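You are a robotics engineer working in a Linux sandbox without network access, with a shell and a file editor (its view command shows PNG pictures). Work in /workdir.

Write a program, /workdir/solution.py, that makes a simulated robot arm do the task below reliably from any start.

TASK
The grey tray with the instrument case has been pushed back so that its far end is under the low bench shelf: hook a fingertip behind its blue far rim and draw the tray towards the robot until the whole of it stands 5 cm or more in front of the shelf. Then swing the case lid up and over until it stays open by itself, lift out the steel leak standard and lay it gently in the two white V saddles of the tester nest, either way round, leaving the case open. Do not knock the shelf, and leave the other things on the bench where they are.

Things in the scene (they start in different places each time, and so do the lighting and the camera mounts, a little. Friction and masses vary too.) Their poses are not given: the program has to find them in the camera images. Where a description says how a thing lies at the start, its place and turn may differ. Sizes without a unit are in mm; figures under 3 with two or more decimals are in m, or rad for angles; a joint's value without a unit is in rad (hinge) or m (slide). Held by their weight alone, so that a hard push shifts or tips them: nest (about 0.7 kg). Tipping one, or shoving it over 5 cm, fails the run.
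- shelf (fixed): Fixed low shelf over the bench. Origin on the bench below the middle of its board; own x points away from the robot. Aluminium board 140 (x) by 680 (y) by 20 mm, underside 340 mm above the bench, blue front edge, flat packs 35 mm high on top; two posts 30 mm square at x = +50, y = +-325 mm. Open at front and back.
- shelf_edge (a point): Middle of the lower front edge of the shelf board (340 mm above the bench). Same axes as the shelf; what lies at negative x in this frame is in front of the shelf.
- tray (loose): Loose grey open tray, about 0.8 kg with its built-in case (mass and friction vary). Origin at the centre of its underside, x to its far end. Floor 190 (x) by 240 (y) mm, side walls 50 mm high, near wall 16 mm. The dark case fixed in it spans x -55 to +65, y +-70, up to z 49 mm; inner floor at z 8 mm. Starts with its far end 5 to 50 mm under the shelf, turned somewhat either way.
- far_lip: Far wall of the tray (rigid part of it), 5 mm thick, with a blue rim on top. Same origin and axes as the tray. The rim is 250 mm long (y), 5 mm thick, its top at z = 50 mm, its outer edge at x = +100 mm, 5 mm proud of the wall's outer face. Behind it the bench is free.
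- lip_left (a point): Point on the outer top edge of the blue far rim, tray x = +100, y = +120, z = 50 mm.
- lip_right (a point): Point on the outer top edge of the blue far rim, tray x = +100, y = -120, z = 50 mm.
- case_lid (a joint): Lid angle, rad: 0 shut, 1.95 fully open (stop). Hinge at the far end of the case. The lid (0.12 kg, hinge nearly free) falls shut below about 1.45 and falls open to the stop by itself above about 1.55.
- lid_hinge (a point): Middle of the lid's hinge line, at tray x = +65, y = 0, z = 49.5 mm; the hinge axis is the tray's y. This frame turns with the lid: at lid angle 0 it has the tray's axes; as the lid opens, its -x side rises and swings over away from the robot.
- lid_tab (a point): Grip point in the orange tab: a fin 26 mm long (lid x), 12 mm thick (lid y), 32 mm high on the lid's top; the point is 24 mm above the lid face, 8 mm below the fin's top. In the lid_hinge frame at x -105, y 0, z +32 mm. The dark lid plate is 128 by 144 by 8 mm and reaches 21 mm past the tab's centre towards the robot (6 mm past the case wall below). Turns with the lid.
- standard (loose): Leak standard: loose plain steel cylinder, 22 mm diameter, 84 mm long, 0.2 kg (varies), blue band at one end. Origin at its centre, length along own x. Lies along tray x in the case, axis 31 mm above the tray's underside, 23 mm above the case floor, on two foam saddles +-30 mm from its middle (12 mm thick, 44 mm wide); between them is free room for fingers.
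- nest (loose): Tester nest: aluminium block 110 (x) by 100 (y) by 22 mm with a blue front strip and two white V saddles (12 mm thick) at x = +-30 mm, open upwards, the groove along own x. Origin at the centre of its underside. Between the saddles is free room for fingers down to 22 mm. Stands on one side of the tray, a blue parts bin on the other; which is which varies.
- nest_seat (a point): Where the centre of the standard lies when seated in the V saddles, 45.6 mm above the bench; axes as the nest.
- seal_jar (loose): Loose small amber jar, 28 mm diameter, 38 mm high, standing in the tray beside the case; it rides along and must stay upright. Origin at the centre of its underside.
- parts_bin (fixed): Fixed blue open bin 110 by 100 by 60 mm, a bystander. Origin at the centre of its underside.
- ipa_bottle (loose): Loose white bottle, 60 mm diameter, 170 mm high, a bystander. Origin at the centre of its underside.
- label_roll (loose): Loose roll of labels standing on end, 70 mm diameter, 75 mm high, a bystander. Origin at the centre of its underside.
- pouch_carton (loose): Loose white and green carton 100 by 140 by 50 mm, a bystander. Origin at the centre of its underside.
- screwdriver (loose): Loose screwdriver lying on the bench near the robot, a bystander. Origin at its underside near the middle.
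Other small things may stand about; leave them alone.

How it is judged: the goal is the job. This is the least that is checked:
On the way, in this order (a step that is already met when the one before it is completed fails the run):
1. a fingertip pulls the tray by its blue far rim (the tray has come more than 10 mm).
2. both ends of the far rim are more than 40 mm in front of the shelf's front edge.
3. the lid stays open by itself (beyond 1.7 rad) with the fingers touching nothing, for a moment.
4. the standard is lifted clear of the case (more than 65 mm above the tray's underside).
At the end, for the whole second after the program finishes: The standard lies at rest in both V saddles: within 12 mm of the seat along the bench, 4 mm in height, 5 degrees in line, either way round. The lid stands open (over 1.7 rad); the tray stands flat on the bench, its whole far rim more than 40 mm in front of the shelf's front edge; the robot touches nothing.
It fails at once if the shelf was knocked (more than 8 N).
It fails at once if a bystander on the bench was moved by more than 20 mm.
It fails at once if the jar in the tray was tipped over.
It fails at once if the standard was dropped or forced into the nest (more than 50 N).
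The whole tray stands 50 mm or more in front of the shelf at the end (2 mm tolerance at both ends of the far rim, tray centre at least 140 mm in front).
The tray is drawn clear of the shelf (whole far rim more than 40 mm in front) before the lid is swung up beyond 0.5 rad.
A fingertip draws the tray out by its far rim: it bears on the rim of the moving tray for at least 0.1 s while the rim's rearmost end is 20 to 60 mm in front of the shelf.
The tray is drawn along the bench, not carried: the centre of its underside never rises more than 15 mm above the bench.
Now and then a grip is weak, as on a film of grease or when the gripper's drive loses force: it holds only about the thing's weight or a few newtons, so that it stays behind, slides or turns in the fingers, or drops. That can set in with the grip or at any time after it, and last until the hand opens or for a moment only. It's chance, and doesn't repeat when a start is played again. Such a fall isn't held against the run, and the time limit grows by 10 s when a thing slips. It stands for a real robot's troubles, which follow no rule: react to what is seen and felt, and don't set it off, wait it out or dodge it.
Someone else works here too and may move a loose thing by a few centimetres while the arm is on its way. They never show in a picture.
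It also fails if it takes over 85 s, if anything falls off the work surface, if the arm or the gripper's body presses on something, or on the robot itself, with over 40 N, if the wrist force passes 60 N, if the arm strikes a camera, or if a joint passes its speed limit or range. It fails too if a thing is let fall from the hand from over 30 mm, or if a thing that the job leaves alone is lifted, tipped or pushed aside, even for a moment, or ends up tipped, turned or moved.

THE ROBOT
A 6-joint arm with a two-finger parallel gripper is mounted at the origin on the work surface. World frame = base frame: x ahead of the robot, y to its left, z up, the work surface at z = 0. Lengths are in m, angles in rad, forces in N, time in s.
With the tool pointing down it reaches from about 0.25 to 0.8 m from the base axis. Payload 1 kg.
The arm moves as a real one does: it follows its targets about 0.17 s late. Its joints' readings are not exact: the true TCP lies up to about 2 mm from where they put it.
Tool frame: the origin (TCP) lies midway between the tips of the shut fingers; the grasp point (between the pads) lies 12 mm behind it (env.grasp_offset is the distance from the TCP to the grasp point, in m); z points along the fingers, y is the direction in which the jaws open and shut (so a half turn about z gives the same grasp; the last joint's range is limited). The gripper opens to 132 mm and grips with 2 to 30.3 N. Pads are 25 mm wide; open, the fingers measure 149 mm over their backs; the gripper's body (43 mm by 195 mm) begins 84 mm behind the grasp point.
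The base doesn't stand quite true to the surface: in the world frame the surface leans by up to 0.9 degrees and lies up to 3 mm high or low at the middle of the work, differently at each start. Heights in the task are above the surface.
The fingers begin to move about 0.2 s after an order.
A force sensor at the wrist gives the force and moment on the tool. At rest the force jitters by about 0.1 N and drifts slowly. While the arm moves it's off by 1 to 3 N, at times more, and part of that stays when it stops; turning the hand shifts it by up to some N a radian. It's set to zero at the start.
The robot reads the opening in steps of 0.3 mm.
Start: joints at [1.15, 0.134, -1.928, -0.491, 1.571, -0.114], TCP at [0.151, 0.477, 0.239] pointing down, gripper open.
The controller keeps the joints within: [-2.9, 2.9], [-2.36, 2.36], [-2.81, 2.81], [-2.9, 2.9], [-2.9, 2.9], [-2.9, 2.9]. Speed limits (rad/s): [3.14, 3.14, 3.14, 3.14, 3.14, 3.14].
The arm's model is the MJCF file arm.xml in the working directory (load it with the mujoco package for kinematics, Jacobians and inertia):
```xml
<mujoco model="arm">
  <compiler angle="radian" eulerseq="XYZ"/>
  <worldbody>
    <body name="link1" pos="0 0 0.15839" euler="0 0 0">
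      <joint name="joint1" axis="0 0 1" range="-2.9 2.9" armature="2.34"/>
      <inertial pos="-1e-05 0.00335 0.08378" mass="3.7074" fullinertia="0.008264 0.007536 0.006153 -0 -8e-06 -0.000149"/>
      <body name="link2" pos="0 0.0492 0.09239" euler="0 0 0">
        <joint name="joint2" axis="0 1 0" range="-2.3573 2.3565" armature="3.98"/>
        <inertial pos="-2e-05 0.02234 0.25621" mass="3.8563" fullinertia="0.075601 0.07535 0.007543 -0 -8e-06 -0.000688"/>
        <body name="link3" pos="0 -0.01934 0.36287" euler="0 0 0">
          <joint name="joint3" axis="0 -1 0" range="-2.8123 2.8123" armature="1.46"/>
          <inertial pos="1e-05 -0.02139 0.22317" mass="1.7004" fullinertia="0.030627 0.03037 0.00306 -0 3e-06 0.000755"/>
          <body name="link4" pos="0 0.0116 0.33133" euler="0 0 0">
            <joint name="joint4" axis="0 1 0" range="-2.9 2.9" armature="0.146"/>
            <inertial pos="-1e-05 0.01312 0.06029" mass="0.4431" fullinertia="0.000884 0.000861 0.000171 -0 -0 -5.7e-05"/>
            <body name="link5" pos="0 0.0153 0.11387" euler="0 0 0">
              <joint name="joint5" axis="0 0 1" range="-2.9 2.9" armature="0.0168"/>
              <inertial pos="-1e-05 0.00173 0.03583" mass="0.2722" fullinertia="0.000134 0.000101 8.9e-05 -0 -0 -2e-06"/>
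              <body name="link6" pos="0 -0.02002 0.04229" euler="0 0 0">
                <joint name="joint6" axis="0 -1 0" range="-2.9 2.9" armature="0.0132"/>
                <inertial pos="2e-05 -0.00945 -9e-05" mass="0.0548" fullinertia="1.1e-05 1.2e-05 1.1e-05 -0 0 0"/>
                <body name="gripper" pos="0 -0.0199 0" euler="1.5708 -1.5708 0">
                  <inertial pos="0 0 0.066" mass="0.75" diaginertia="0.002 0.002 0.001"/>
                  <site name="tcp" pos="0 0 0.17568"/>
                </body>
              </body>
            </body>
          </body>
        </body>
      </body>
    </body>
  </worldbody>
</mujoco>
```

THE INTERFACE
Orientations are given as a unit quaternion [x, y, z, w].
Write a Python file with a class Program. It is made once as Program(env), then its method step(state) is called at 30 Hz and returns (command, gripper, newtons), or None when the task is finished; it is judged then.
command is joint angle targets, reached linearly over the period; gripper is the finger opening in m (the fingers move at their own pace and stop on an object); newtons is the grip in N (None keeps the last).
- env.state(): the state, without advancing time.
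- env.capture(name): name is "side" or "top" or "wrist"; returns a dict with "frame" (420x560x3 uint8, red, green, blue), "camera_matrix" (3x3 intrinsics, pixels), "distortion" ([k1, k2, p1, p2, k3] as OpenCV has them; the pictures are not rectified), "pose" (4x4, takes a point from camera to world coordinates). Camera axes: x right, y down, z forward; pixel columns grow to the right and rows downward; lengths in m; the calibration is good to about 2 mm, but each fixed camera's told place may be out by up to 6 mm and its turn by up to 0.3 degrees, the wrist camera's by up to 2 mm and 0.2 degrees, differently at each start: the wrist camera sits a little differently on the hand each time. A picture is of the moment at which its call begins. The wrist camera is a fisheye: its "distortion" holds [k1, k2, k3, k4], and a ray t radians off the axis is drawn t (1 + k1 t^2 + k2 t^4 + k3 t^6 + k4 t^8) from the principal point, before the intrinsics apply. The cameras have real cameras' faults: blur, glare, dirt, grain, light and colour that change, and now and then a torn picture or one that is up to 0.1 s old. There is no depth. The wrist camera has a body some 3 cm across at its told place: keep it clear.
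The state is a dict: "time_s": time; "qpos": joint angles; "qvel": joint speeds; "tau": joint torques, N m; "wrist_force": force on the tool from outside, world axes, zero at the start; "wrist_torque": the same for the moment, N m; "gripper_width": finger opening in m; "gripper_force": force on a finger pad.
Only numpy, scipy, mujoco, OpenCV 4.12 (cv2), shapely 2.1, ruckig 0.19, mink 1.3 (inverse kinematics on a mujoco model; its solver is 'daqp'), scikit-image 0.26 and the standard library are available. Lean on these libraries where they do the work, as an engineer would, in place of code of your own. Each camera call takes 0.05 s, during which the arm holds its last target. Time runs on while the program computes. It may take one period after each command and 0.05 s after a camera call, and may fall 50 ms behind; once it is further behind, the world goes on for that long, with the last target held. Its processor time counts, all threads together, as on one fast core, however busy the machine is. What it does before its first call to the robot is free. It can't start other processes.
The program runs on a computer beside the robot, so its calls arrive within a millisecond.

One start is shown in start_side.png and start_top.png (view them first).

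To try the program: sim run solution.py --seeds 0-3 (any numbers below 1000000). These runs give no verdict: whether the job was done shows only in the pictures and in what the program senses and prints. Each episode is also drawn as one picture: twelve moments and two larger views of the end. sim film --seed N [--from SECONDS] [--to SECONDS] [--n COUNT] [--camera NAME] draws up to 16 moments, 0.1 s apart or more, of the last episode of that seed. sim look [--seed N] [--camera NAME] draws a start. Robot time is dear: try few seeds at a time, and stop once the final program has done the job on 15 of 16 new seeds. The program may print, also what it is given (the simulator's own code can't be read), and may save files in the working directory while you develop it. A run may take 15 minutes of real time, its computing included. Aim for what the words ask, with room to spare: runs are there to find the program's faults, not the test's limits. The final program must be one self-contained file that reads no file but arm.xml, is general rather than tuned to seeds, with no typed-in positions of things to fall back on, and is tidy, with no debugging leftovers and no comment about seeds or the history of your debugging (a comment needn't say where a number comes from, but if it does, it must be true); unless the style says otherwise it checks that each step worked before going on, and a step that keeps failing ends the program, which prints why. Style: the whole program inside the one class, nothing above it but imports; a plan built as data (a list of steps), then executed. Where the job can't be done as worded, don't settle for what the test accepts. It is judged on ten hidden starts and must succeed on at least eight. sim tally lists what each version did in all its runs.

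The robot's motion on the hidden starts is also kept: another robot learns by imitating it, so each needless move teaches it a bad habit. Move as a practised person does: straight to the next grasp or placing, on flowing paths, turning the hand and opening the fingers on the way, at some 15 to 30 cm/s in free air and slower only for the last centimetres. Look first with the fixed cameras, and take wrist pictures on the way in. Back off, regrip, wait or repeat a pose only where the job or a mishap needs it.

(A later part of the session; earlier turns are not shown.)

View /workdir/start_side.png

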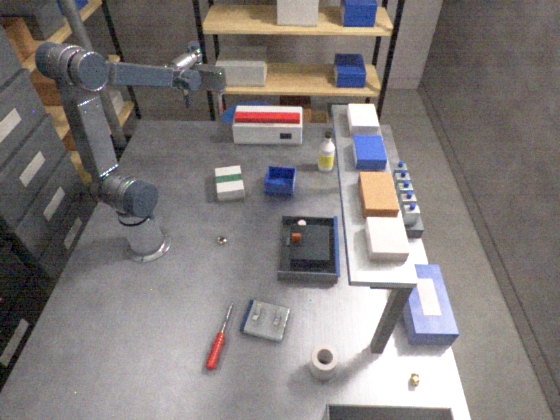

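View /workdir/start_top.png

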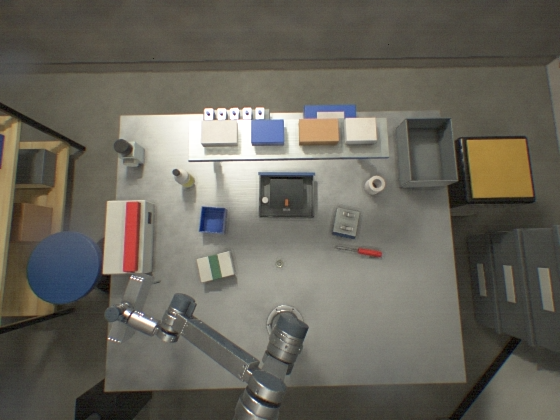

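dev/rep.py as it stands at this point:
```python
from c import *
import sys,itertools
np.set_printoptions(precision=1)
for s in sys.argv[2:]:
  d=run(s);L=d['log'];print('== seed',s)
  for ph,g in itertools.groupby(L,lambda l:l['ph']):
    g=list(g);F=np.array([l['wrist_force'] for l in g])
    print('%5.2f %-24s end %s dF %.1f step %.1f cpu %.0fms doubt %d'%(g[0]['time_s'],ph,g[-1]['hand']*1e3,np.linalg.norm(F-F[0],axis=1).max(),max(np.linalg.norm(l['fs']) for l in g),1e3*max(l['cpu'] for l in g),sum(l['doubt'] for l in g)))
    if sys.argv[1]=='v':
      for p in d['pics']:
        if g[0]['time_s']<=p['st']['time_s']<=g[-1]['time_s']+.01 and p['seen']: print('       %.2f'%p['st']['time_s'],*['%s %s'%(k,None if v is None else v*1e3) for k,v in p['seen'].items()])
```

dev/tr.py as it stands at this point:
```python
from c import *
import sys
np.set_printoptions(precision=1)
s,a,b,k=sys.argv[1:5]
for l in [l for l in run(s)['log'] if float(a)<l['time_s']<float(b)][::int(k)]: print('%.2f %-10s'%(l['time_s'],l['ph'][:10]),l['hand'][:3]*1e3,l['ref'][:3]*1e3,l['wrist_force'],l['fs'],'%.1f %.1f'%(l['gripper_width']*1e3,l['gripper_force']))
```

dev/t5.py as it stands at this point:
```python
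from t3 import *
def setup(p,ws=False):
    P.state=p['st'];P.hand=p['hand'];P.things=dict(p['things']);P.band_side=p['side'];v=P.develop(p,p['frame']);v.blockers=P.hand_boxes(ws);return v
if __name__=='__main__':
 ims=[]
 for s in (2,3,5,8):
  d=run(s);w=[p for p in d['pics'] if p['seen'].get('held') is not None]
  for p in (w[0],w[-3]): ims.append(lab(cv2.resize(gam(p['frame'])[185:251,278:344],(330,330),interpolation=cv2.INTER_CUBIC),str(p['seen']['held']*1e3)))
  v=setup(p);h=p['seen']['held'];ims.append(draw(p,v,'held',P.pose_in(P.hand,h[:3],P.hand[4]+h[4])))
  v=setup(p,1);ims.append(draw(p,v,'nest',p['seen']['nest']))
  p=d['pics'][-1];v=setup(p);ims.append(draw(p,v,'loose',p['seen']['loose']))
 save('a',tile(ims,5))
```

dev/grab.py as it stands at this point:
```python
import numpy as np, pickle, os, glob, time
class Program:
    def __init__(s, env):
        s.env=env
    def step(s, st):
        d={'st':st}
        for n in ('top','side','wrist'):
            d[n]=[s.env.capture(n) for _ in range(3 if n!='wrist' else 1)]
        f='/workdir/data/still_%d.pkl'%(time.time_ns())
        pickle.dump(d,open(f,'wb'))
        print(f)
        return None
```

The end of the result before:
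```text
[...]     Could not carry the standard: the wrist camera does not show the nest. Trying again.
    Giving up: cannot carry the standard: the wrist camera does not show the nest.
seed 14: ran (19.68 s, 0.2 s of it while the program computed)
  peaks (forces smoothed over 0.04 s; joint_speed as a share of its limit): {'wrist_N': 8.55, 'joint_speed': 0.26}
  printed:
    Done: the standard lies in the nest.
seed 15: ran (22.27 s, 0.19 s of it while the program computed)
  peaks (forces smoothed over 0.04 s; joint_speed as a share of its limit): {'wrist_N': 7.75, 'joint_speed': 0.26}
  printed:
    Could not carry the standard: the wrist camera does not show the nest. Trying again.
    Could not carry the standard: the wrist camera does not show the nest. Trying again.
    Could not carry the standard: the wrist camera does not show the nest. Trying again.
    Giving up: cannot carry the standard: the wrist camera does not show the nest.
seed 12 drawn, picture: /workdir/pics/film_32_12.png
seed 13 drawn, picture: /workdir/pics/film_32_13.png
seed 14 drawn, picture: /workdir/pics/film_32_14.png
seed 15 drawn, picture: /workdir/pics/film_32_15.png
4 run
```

```bash
cd /workdir/dev; for s in 12 13 15; do python rep.py v $s | sed -n '/grip_standard/,$p' | cut -c1-130 | head -28; done; python tr.py 12 15.3 17.2 2; cat > t7.py <<'E'
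from t5 import *
ims=[]
for s in (13,15):
    d=run(s);print(d['things']['nest']*1e3);ims.append(gam(d['pics'][0]['frame']))
    w=[p for p in d['pics'] if 'nest' in p['seen']]
    for p in (w[2],w[-1]):
        v=setup(p,1);n=P.things['nest'];im=gam(p['frame']);a,sc=P.snap(v,'nest',n,*P.TRACKING['nest'][:2]);b,q=P.refine(v,'nest',a,P.TRACKING['nest'][2]);print(a*1e3,sc,b*1e3,q,P.edges(v,'nest',n).share)
        for pose,col in((n,(0,255,0)),(b,(255,0,0))):
            for u in P.edges(v,'nest',pose).pixels: im[int(u[1]+.5),int(u[0]+.5)]=col
        ims.append(im)
save('a',tile(ims,3))
E
python t7.py
```

View /workdir/pics/a.png

```text
11.33 grip_standard            end [427.5  24.7  40.   -2.3 260.1] dF 2.4 step 2.4 cpu 12ms doubt 0
       11.50 cased [429.   21.9  31.6  -6.4   0. ]
       11.75 cased [428.6  22.3  31.6  -6.4   0. ]
       12.00 cased [428.7  22.9  31.6  -6.3   0. ]
       12.25 cased [428.4  23.   31.5  -6.5   0. ]
       12.50 cased [428.4  23.1  31.5  -6.4   0. ]
12.68 check_standard_gripped   end [428.7  23.1  32.2  -6.3 261.2] dF 2.1 step 1.6 cpu 1ms doubt 0
13.12 carry_standard           end [ 455.5 -328.5   54.4 -193.6  254.7] dF 6.5 step 4.8 cpu 30ms doubt 0
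       13.65 held [  -0.2   -0.7    0.5    0.  -254.9]
       13.90 held [  -0.1   -0.6    0.8    0.  -248.7]
       14.15 held [  -0.3   -0.5    0.7    0.  -246.5]
       14.40 held [  -1.8    0.    -0.6    0.  -245.8]
       14.65 nest [ 459.2 -331.8    0.3 -207.9   -0. ] held [  -1.3    0.2    0.     0.  -240.8]
       14.90 nest [ 458.6 -331.4    0.2 -204.2   -0. ] held [  -1.5    0.2   -0.6    0.  -238.7]
       15.15 nest [ 457.7 -331.4   -0.2 -212.7    0. ] held [  -1.7    0.1   -1.4    0.  -234. ]
       15.40 nest [ 457.3 -329.8   -0.4 -223.3    0. ] held [  -1.6    0.1   -0.9    0.  -232.7]
       15.65 nest [ 456.1 -329.1   -0.6 -203.7    0. ] held [  -1.6    0.1   -1.3    0.  -228.4]
       15.90 nest [ 455.7 -328.5   -1.1 -210.4    0. ] held [  -1.8   -0.2   -1.6    0.  -230.5]
       16.15 nest [ 455.6 -328.6   -0.9 -205.1    0. ] held [  -1.6   -0.    -1.5    0.  -225.6]
       16.40 nest [ 455.5 -329.4   -1.1 -194.2    0. ] held [  -1.6   -0.1   -1.7    0.  -224. ]
       16.65 nest [ 455.3 -329.5   -1.2 -194.7    0. ] held [  -1.7   -0.1   -1.8    0.  -221.3]
       16.90 nest [ 455.7 -329.7   -1.7 -192.6    0. ] held [  -1.9   -0.3   -2.3    0.  -218.4]
       17.15 nest [ 455.6 -329.6   -1.8 -194.7    0. ] held [  -1.8   -0.3   -2.4    0.  -215.7]
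       17.40 nest [ 455.8 -329.4   -1.7 -195.6    0. ] held [  -1.9   -0.1   -2.3    0.  -215.9]
17.55 leave_standard           end [ 456.3 -329.4  103.4 -192.8  259.3] dF 7.4 step 8.7 cpu 1ms doubt 0
18.52 check_seated             end [ 456.  -329.2  108.1 -192.9  258.7] dF 1.0 step 0.9 cpu 8ms doubt 0
       18.58 seated [ 455.2 -330.2   45.3 -191.9   -0. ]
11.15 grip_standard            end [472.2  72.3  38.1  -9.7 259.7] dF 2.2 step 1.7 cpu 14ms doubt 0
       11.32 cased [472.6  72.   29.8  -9.4  -0. ]
       11.57 cased [472.5  72.6  29.8  -9.2  -0. ]
       11.82 cased [472.2  73.   29.9  -9.2  -0. ]
       12.07 cased [472.1  73.   29.8  -9.2  -0. ]
       12.32 cased [471.9  73.2  29.8  -9.2  -0. ]
12.47 check_standard_gripped   end [472.4  72.9  30.4  -9.  261. ] dF 3.2 step 1.8 cpu 1ms doubt 0
12.90 carry_standard           end [ 519.6 -358.8   89.1  -74.8  261.1] dF 4.0 step 3.7 cpu 29ms doubt 0
       13.43 held [  -0.4   -2.     0.7    0.  -256.8]
       13.68 held [  -0.3   -2.     1.1    0.  -254. ]
       13.93 held [  -0.2   -2.     1.3    0.  -252.9]
       14.18 held [  -0.7   -2.     0.5    0.  -255.2]
       14.43 held [  -0.6   -1.9    0.7    0.  -253.3]
       14.68 held [  -0.9   -2.    -0.1    0.  -254.2]
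       14.93 nest None held [  -1.    -2.1   -0.2    0.  -255.2]
       15.18 nest None held [  -1.1   -2.1   -0.6    0.  -254.3]
       15.43 nest None held [  -1.1   -2.2   -0.8    0.  -254.3]
       15.68 nest None held [  -1.2   -2.3   -1.     0.  -254.8]
       15.93 nest None held [  -1.3   -2.2   -1.1    0.  -255.5]
       16.18 nest None held [  -1.2   -2.3   -0.9    0.  -255.2]
       16.43 nest None held [  -1.2   -2.3   -0.9    0.  -255.3]
       16.68 nest None held [  -1.2   -2.3   -0.8    0.  -255.3]
       16.93 nest None held [  -1.2   -2.3   -0.8    0.  -255.9]
       17.18 nest None held [  -1.2   -2.2   -0.7    0.  -256.1]
       17.43 nest None held [  -1.1   -2.2   -0.6    0.  -256.2]
       17.68 nest None held [  -1.1   -2.2   -0.6    0.  -256.3]
       17.93 nest None held [  -1.1   -2.2   -0.5    0.  -256.6]
       18.18 nest None held [  -1.1   -2.2   -0.6    0.  -257. ]
11.51 grip_standard            end [469.3  33.1  35.7   2.  259.9] dF 3.2 step 1.9 cpu 12ms doubt 0
       11.68 cased [469.7  32.2  27.2   1.3   0. ]
       11.93 cased [469.7  32.4  27.2   1.2  -0. ]
       12.18 cased [469.6  32.6  27.3   1.   -0. ]
       12.43 cased [469.4  32.7  27.2   1.    0. ]
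       12.68 cased [469.3  32.7  27.3   0.8  -0. ]
12.82 check_standard_gripped   end [469.7  32.6  27.7   1.  260.8] dF 1.8 step 1.6 cpu 1ms doubt 0
13.26 carry_standard           end [607.7 429.7  86.5 250.2 260.4] dF 6.0 step 5.3 cpu 32ms doubt 0
       13.79 held [  -0.3    0.5    0.4    0.  -255.3]
       14.04 held [  -0.     0.6    1.1    0.  -249.3]
       14.29 held [  -0.1    0.8    1.4    0.  -251. ]
       14.54 held [  -0.3    0.6    0.7    0.  -249.3]
       14.79 held [  -0.2    0.8    1.     0.  -249.3]
       15.04 nest None held [  -0.     0.7    1.4    0.  -251.2]
       15.29 nest None held [  -0.3    0.8    0.6    0.  -245.5]
       15.54 nest None held [  -0.3    0.8    0.7    0.  -248.1]
       15.79 nest None held [  -0.4    0.7    0.4    0.  -246.9]
       16.04 nest None held [  -0.4    0.4    0.7    0.  -251.7]
       16.29 nest None held [  -0.3    0.6    0.7    0.  -250.1]
       16.54 nest None held [  -0.2    0.7    0.9    0.  -248.7]
       16.79 nest None held [  -0.2    0.7    1.     0.  -248.6]
       17.04 nest None held [  -0.2    0.8    1.2    0.  -248.2]
       17.29 nest None held [  -0.1    0.8    1.2    0.  -248.4]
       17.54 nest None held [  -0.1    0.9    1.3    0.  -245.8]
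       17.79 nest None held [  -0.     0.9    1.3    0.  -244. ]
       18.04 nest None held [  -0.     0.9    1.3    0.  -244.4]
       18.29 nest None held [   0.     0.9    1.4    0.  -243.3]
       18.54 nest None held [  -0.     0.9    1.4    0.  -242.9]
15.33 carry_stan [ 450.1 -243.6   90.3] [ 457.4 -308.3   89. ] [ 0.7  2.1 -1.6] [ 0.8  0.  -0.2] 21.4 28.0
15.40 carry_stan [ 451.4 -256.1   90.1] [ 458.9 -330.4   88.7] [ 1.3  2.2 -2.5] [ 0.9 -0.3 -0.7] 21.4 28.0
15.52 carry_stan [ 453.9 -279.    90. ] [ 458.9 -331.7   84.6] [ 0.6  1.1 -1.2] [ 0.2 -0.1  0.2] 21.4 28.0
15.58 carry_stan [ 455.  -290.8   89.8] [ 458.9 -331.7   79.9] [ 1.8  2.  -2.1] [ 1.  -0.2  0.2] 21.4 28.0
15.65 carry_stan [ 456.2 -303.2   89.6] [ 458.8 -331.4   71.8] [ 1.2  1.4 -0.2] [ 0.7 -0.2  1.1] 21.4 28.0
15.77 carry_stan [ 458.  -322.3   88.5] [ 458.7 -331.    67.1] [ 0.4  1.6 -2.9] [ 0.3 -0.7  0.2] 21.4 28.0
15.83 carry_stan [ 458.4 -328.    86. ] [ 458.6 -330.7   62.5] [ 0.   0.4 -1.1] [-0.2 -1.1  0.7] 21.4 28.0
15.90 carry_stan [ 458.  -329.8   81.1] [ 457.2 -329.4   55.6] [ 1.3  1.8 -1.5] [-0.1 -0.3  0.7] 21.4 28.0
16.02 carry_stan [ 457.9 -330.1   72.2] [ 457.2 -329.4   54.5] [ 1.7  1.9 -2.4] [0.7 0.3 0.2] 21.4 28.0
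16.08 carry_stan [ 458.  -330.2   67.8] [ 457.2 -329.4   53.4] [ 1.1  2.2 -1. ] [0.2 0.1 0.6] 21.4 28.0
16.15 carry_stan [ 458.  -330.2   63.6] [ 457.2 -329.4   51.6] [ 1.3  1.1 -1.5] [ 0.2 -0.3  0.4] 21.4 28.0
16.27 carry_stan [ 457.8 -329.8   57.5] [ 457.2 -329.4   50.5] [ 0.8  1.8 -1.6] [-0.2  0.2  0.1] 21.4 28.0
16.33 carry_stan [ 458.1 -329.7   55.9] [ 458.1 -329.7   60.2] [1.3 4.1 2.5] [-0.1  2.   3.3] 21.4 28.0
16.40 carry_stan [ 458.2 -329.8   55. ] [ 458.1 -329.7   75.4] [1.7 3.6 1.8] [0.4 2.1 3.3] 21.4 28.0
16.52 carry_stan [ 458.2 -329.8   54.9] [ 458.1 -329.7   84.1] [1.5 3.5 2.7] [0.4 2.  4.3] 21.4 28.0
16.58 carry_stan [ 457.8 -329.5   55.2] [ 458.1 -329.7   92.7] [ 1.   1.3 -1.4] [0.7 0.3 1.8] 21.4 28.0
16.65 carry_stan [ 457.6 -329.3   58.2] [ 456.5 -329.6   85.7] [ 1.   2.6 -2.8] [ 0.   0.9 -1.3] 21.4 28.0
16.77 carry_stan [ 458.9 -330.6   72.9] [ 456.5 -329.6   81. ] [ 0.7  1.3 -1.1] [-0.2 -0.6 -0.1] 21.4 28.0
16.83 carry_stan [ 459.1 -330.7   81. ] [ 456.5 -329.6   76.3] [ 0.7  2.2 -0.7] [-0.6 -0.3  0.3] 21.4 28.0
16.90 carry_stan [ 458.9 -330.6   86.9] [ 456.6 -329.6   68.2] [ 0.8  1.8 -0.3] [-0.4 -0.6  1.2] 21.4 28.0
17.02 carry_stan [ 458.  -330.1   87.7] [ 456.8 -329.6   63.5] [ 1.   1.5 -0.8] [-0.8 -0.6 -0.4] 21.4 28.0
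17.08 carry_stan [ 457.5 -330.    85. ] [ 456.9 -329.6   58.8] [ 0.9  1.1 -1.5] [-0.1 -1.3 -0.1] 21.4 28.0
17.15 carry_stan [ 457.2 -329.9   80. ] [ 457.  -329.6   54.6] [ 0.3  0.8 -2.1] [-0.4 -1.2 -1.2] 21.4 28.0
[ 518.3 -360.6    0.   -75.     0. ]
[ 490.1 -320.8    0.     5.     0. ] 0.38998320898495886 [ 493.1 -326.8   -0.1   45.3    0. ] 0.35555555555555557 0.7159090909090909
[ 506.9 -351.7    0.   -75.     0. ] 0.45872127522995987 [ 502.5 -352.4    0.   -28.5    0. ] 0.2413793103448276 0.4714285714285714
[607.1 430.3   0.  250.    0. ]
[581.5 452.9   0.  490.    0. ] 0.32861305624420306 [585.8 452.4  -0.2 441.4   0. ] 0.3723404255319149 0.8522727272727273
[589.8 382.1   0.  330.    0. ] 0.4762232180355935 [592.7 387.9   0.  360.9   0. ] 0.2608695652173913 0.5
```

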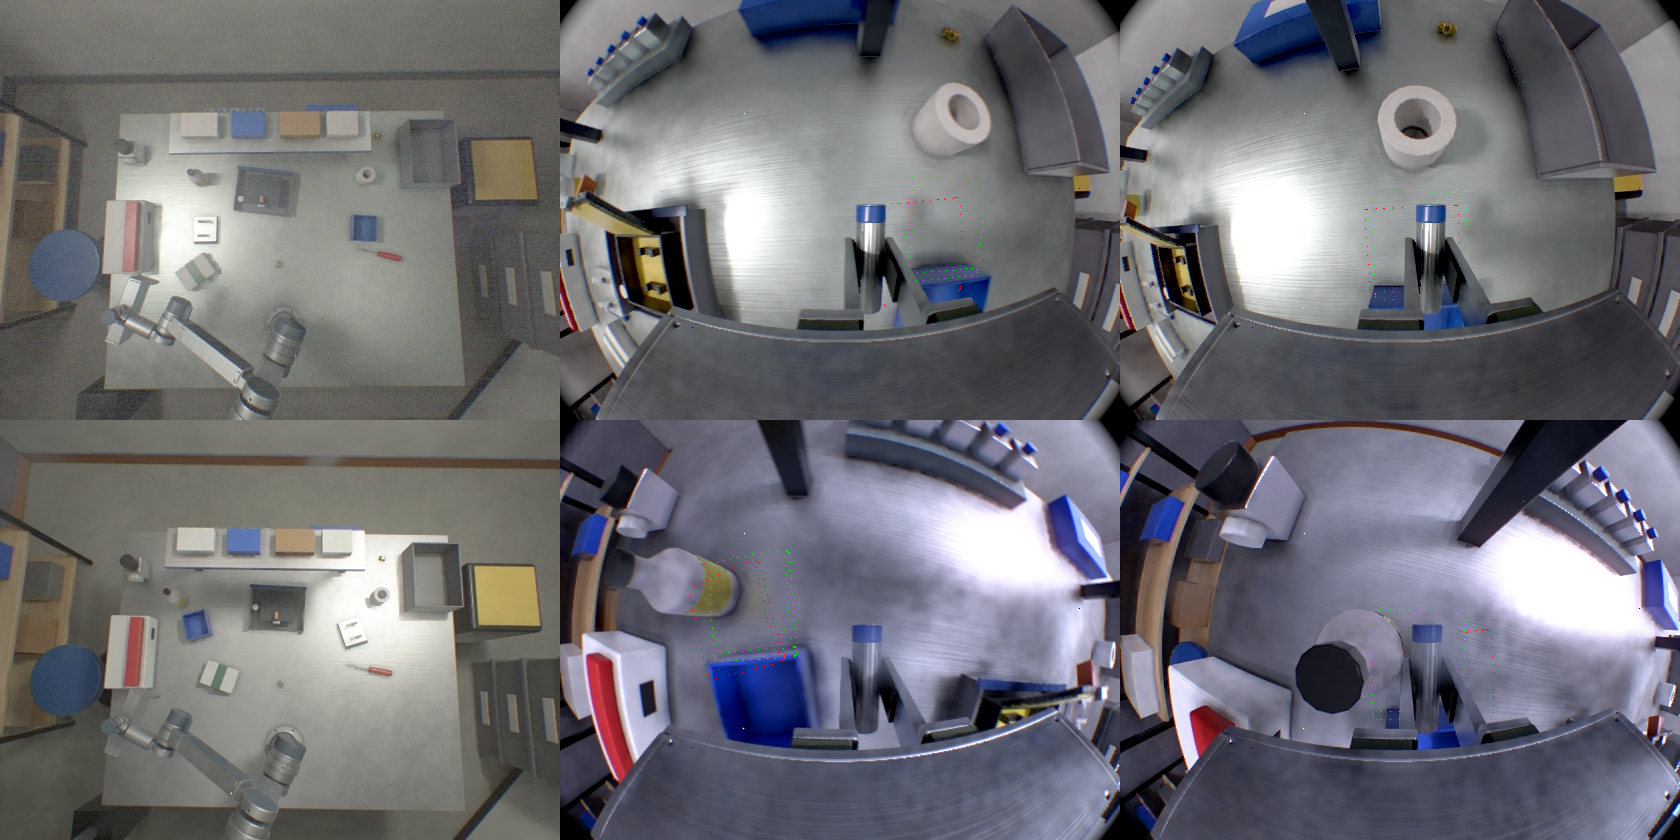

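```bash
cd /workdir; sim run dev/grab.py --seeds 13-44 | awk '/^seed/{s=$2;sub(":","",s)} /still_/{system("mv "$1" /workdir/data/still_"s".pkl")}'; cd dev; python tr.py 12 13.9 14.7 1; python tr.py 12 17.2 18 2;python -c "
from t5 import *
d=run(12);w=[p for p in d['pics'] if 12.4<p['st']['time_s']]
save('a',tile([lab(cv2.resize(gam(p['frame'])[175:325,255:365],None,fx=3,fy=3,interpolation=cv2.INTER_CUBIC),'%.2f'%p['st']['time_s']) for p in [w[k] for k in (0,1,3,4,6,9,11,12,-2,-1)]],5))"
```

View /workdir/pics/a.png

```text
13.98 carry_stan [431.8   7.9  93.6] [434.2 -52.9  93.8] [ 0.9  2.3 -1.3] [0.3 0.3 1. ] 21.4 28.0
14.02 carry_stan [431.7   2.9  94. ] [434.6 -59.2  93.6] [ 1.9  1.9 -1.3] [1.  0.1 0.6] 21.4 28.0
14.05 carry_stan [431.4  -2.2  93.9] [435.1 -65.5  93.5] [ 2.1  1.9 -0.5] [1.6 0.1 1. ] 21.4 28.0
14.08 carry_stan [431.   -7.7  93.4] [435.6 -71.8  93.3] [ 2.5  1.7 -1.6] [1.7 0.  0.8] 21.4 28.0
14.12 carry_stan [430.6 -13.6  92.9] [436.4 -82.9  93. ] [ 1.8  2.5 -1.7] [1.5 0.3 0.2] 21.4 28.0
14.15 carry_stan [430.6 -19.7  92.7] [437.2 -93.9  92.8] [ 1.5  2.9 -1.9] [1.  0.9 0.1] 21.4 28.0
14.23 carry_stan [432.1 -36.3  93.3] [ 437.7 -100.3   92.6] [ 3.2  0.8 -1.8] [1.7 0.  0. ] 21.7 14.8
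14.27 carry_stan [432.8 -42.6  93.8] [ 438.1 -106.6   92.4] [ 0.9  0.3 -1.2] [ 1.4 -1.2  0.4] 21.7 11.5
14.30 carry_stan [433.5 -48.5  94.3] [ 438.6 -112.9   92.3] [ 0.5  1.2 -1.1] [-0.  -1.   0.7] 21.7 10.8
14.33 carry_stan [434.  -54.5  94.3] [ 439.1 -119.2   92.1] [ 0.4  0.9 -1.7] [-0.3 -0.7  0.3] 21.4 28.0
14.37 carry_stan [434.5 -60.8  94.2] [ 439.9 -130.2   91.8] [ 0.3  0.1 -1.9] [-0.4 -1.2 -0.1] 21.4 28.0
14.40 carry_stan [434.9 -67.1  94.1] [ 440.7 -141.3   91.6] [-0.   1.2 -1.2] [-0.7 -1.1  0.1] 21.4 28.0
14.48 carry_stan [436.1 -83.7  93.7] [ 441.2 -147.6   91.4] [ 1.   2.5 -1.4] [-0.4  0.1  0.4] 21.4 28.0
14.52 carry_stan [436.6 -90.   93.6] [ 441.7 -153.9   91.2] [ 0.8  2.1 -1.3] [0.  0.5 0.3] 21.4 28.0
14.55 carry_stan [437.1 -95.8  93.4] [ 442.1 -160.2   91.1] [ 1.6  2.2 -3. ] [ 0.3  0.3 -0.7] 21.4 28.0
14.58 carry_stan [ 437.5 -101.9   93.2] [ 442.6 -166.6   90.9] [ 1.2  2.8 -2.1] [ 0.6  0.7 -1.1] 21.4 28.0
14.62 carry_stan [ 437.9 -108.1   93. ] [ 443.4 -177.6   90.6] [ 0.9  2.  -0.7] [0.3 0.8 0. ] 21.4 28.0
14.65 carry_stan [ 438.3 -114.4   92.8] [ 444.6 -188.6   90.5] [ 0.2  3.7 -2.1] [-0.2  1.2 -0.1] 21.4 28.0
17.23 carry_stan [ 456.5 -329.4   72.3] [ 457.  -329.6   54. ] [ 1.6  2.4 -1.9] [-0.  -0.8 -1.5] 21.4 28.0
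17.30 carry_stan [ 456.  -328.9   66.6] [ 457.  -329.6   53. ] [ 0.6  2.3 -2.6] [-0.3 -0.2 -1.9] 21.4 28.0
17.37 carry_stan [ 455.6 -328.5   61.7] [ 457.  -329.6   51.5] [ 1.1  2.1 -2. ] [-0.   0.4 -0.8] 21.4 28.0
17.48 carry_stan [ 455.1 -328.1   55. ] [ 457.  -329.6   50. ] [-0.6  0.8 -0.7] [-1.2 -0.3  0.1] 21.4 28.0
17.55 leave_stan [ 455.9 -328.8   54.2] [ 455.9 -328.8   54.2] [-1.2  4.1  5.2] [-2.3  1.7  5.7] 21.4 28.0
17.62 leave_stan [ 456.7 -329.6   54.1] [ 455.9 -328.8   54.2] [-1.4  3.5  6.5] [-2.1  1.9  7.8] 21.4 28.0
17.68 leave_stan [ 456.9 -329.8   54.2] [ 455.9 -328.8   54.2] [-1.2  3.4  6.7] [-2.1  1.8  8.1] 21.4 28.0
17.75 leave_stan [ 456.9 -329.8   54.2] [ 455.9 -328.8   54.2] [-1.7  3.6  6.8] [-2.5  1.6  8.1] 21.4 28.0
17.82 leave_stan [ 456.8 -329.7   54.1] [ 455.9 -328.8   62.8] [0.8 1.3 0.6] [-0.4 -0.2  1.3] 29.7 0.0
17.88 leave_stan [ 456.8 -329.7   54. ] [ 455.9 -328.8   71.5] [0.7 1.6 0.3] [ 0.2 -0.5  1.1] 41.1 0.0
17.95 leave_stan [ 456.6 -329.5   53.7] [ 455.9 -328.8   80.2] [0.9 1.9 0.5] [ 1.2 -0.6  1.5] 44.8 0.0
Traceback (most recent call last):
  File "<string>", line 2, in <module>
    from t5 import *
  File "/workdir/dev/t5.py", line 1, in <module>
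    from t3 import *
  File "/workdir/dev/t3.py", line 2, in <module>
    from c import *
ModuleNotFoundError: No module named 'c'
```

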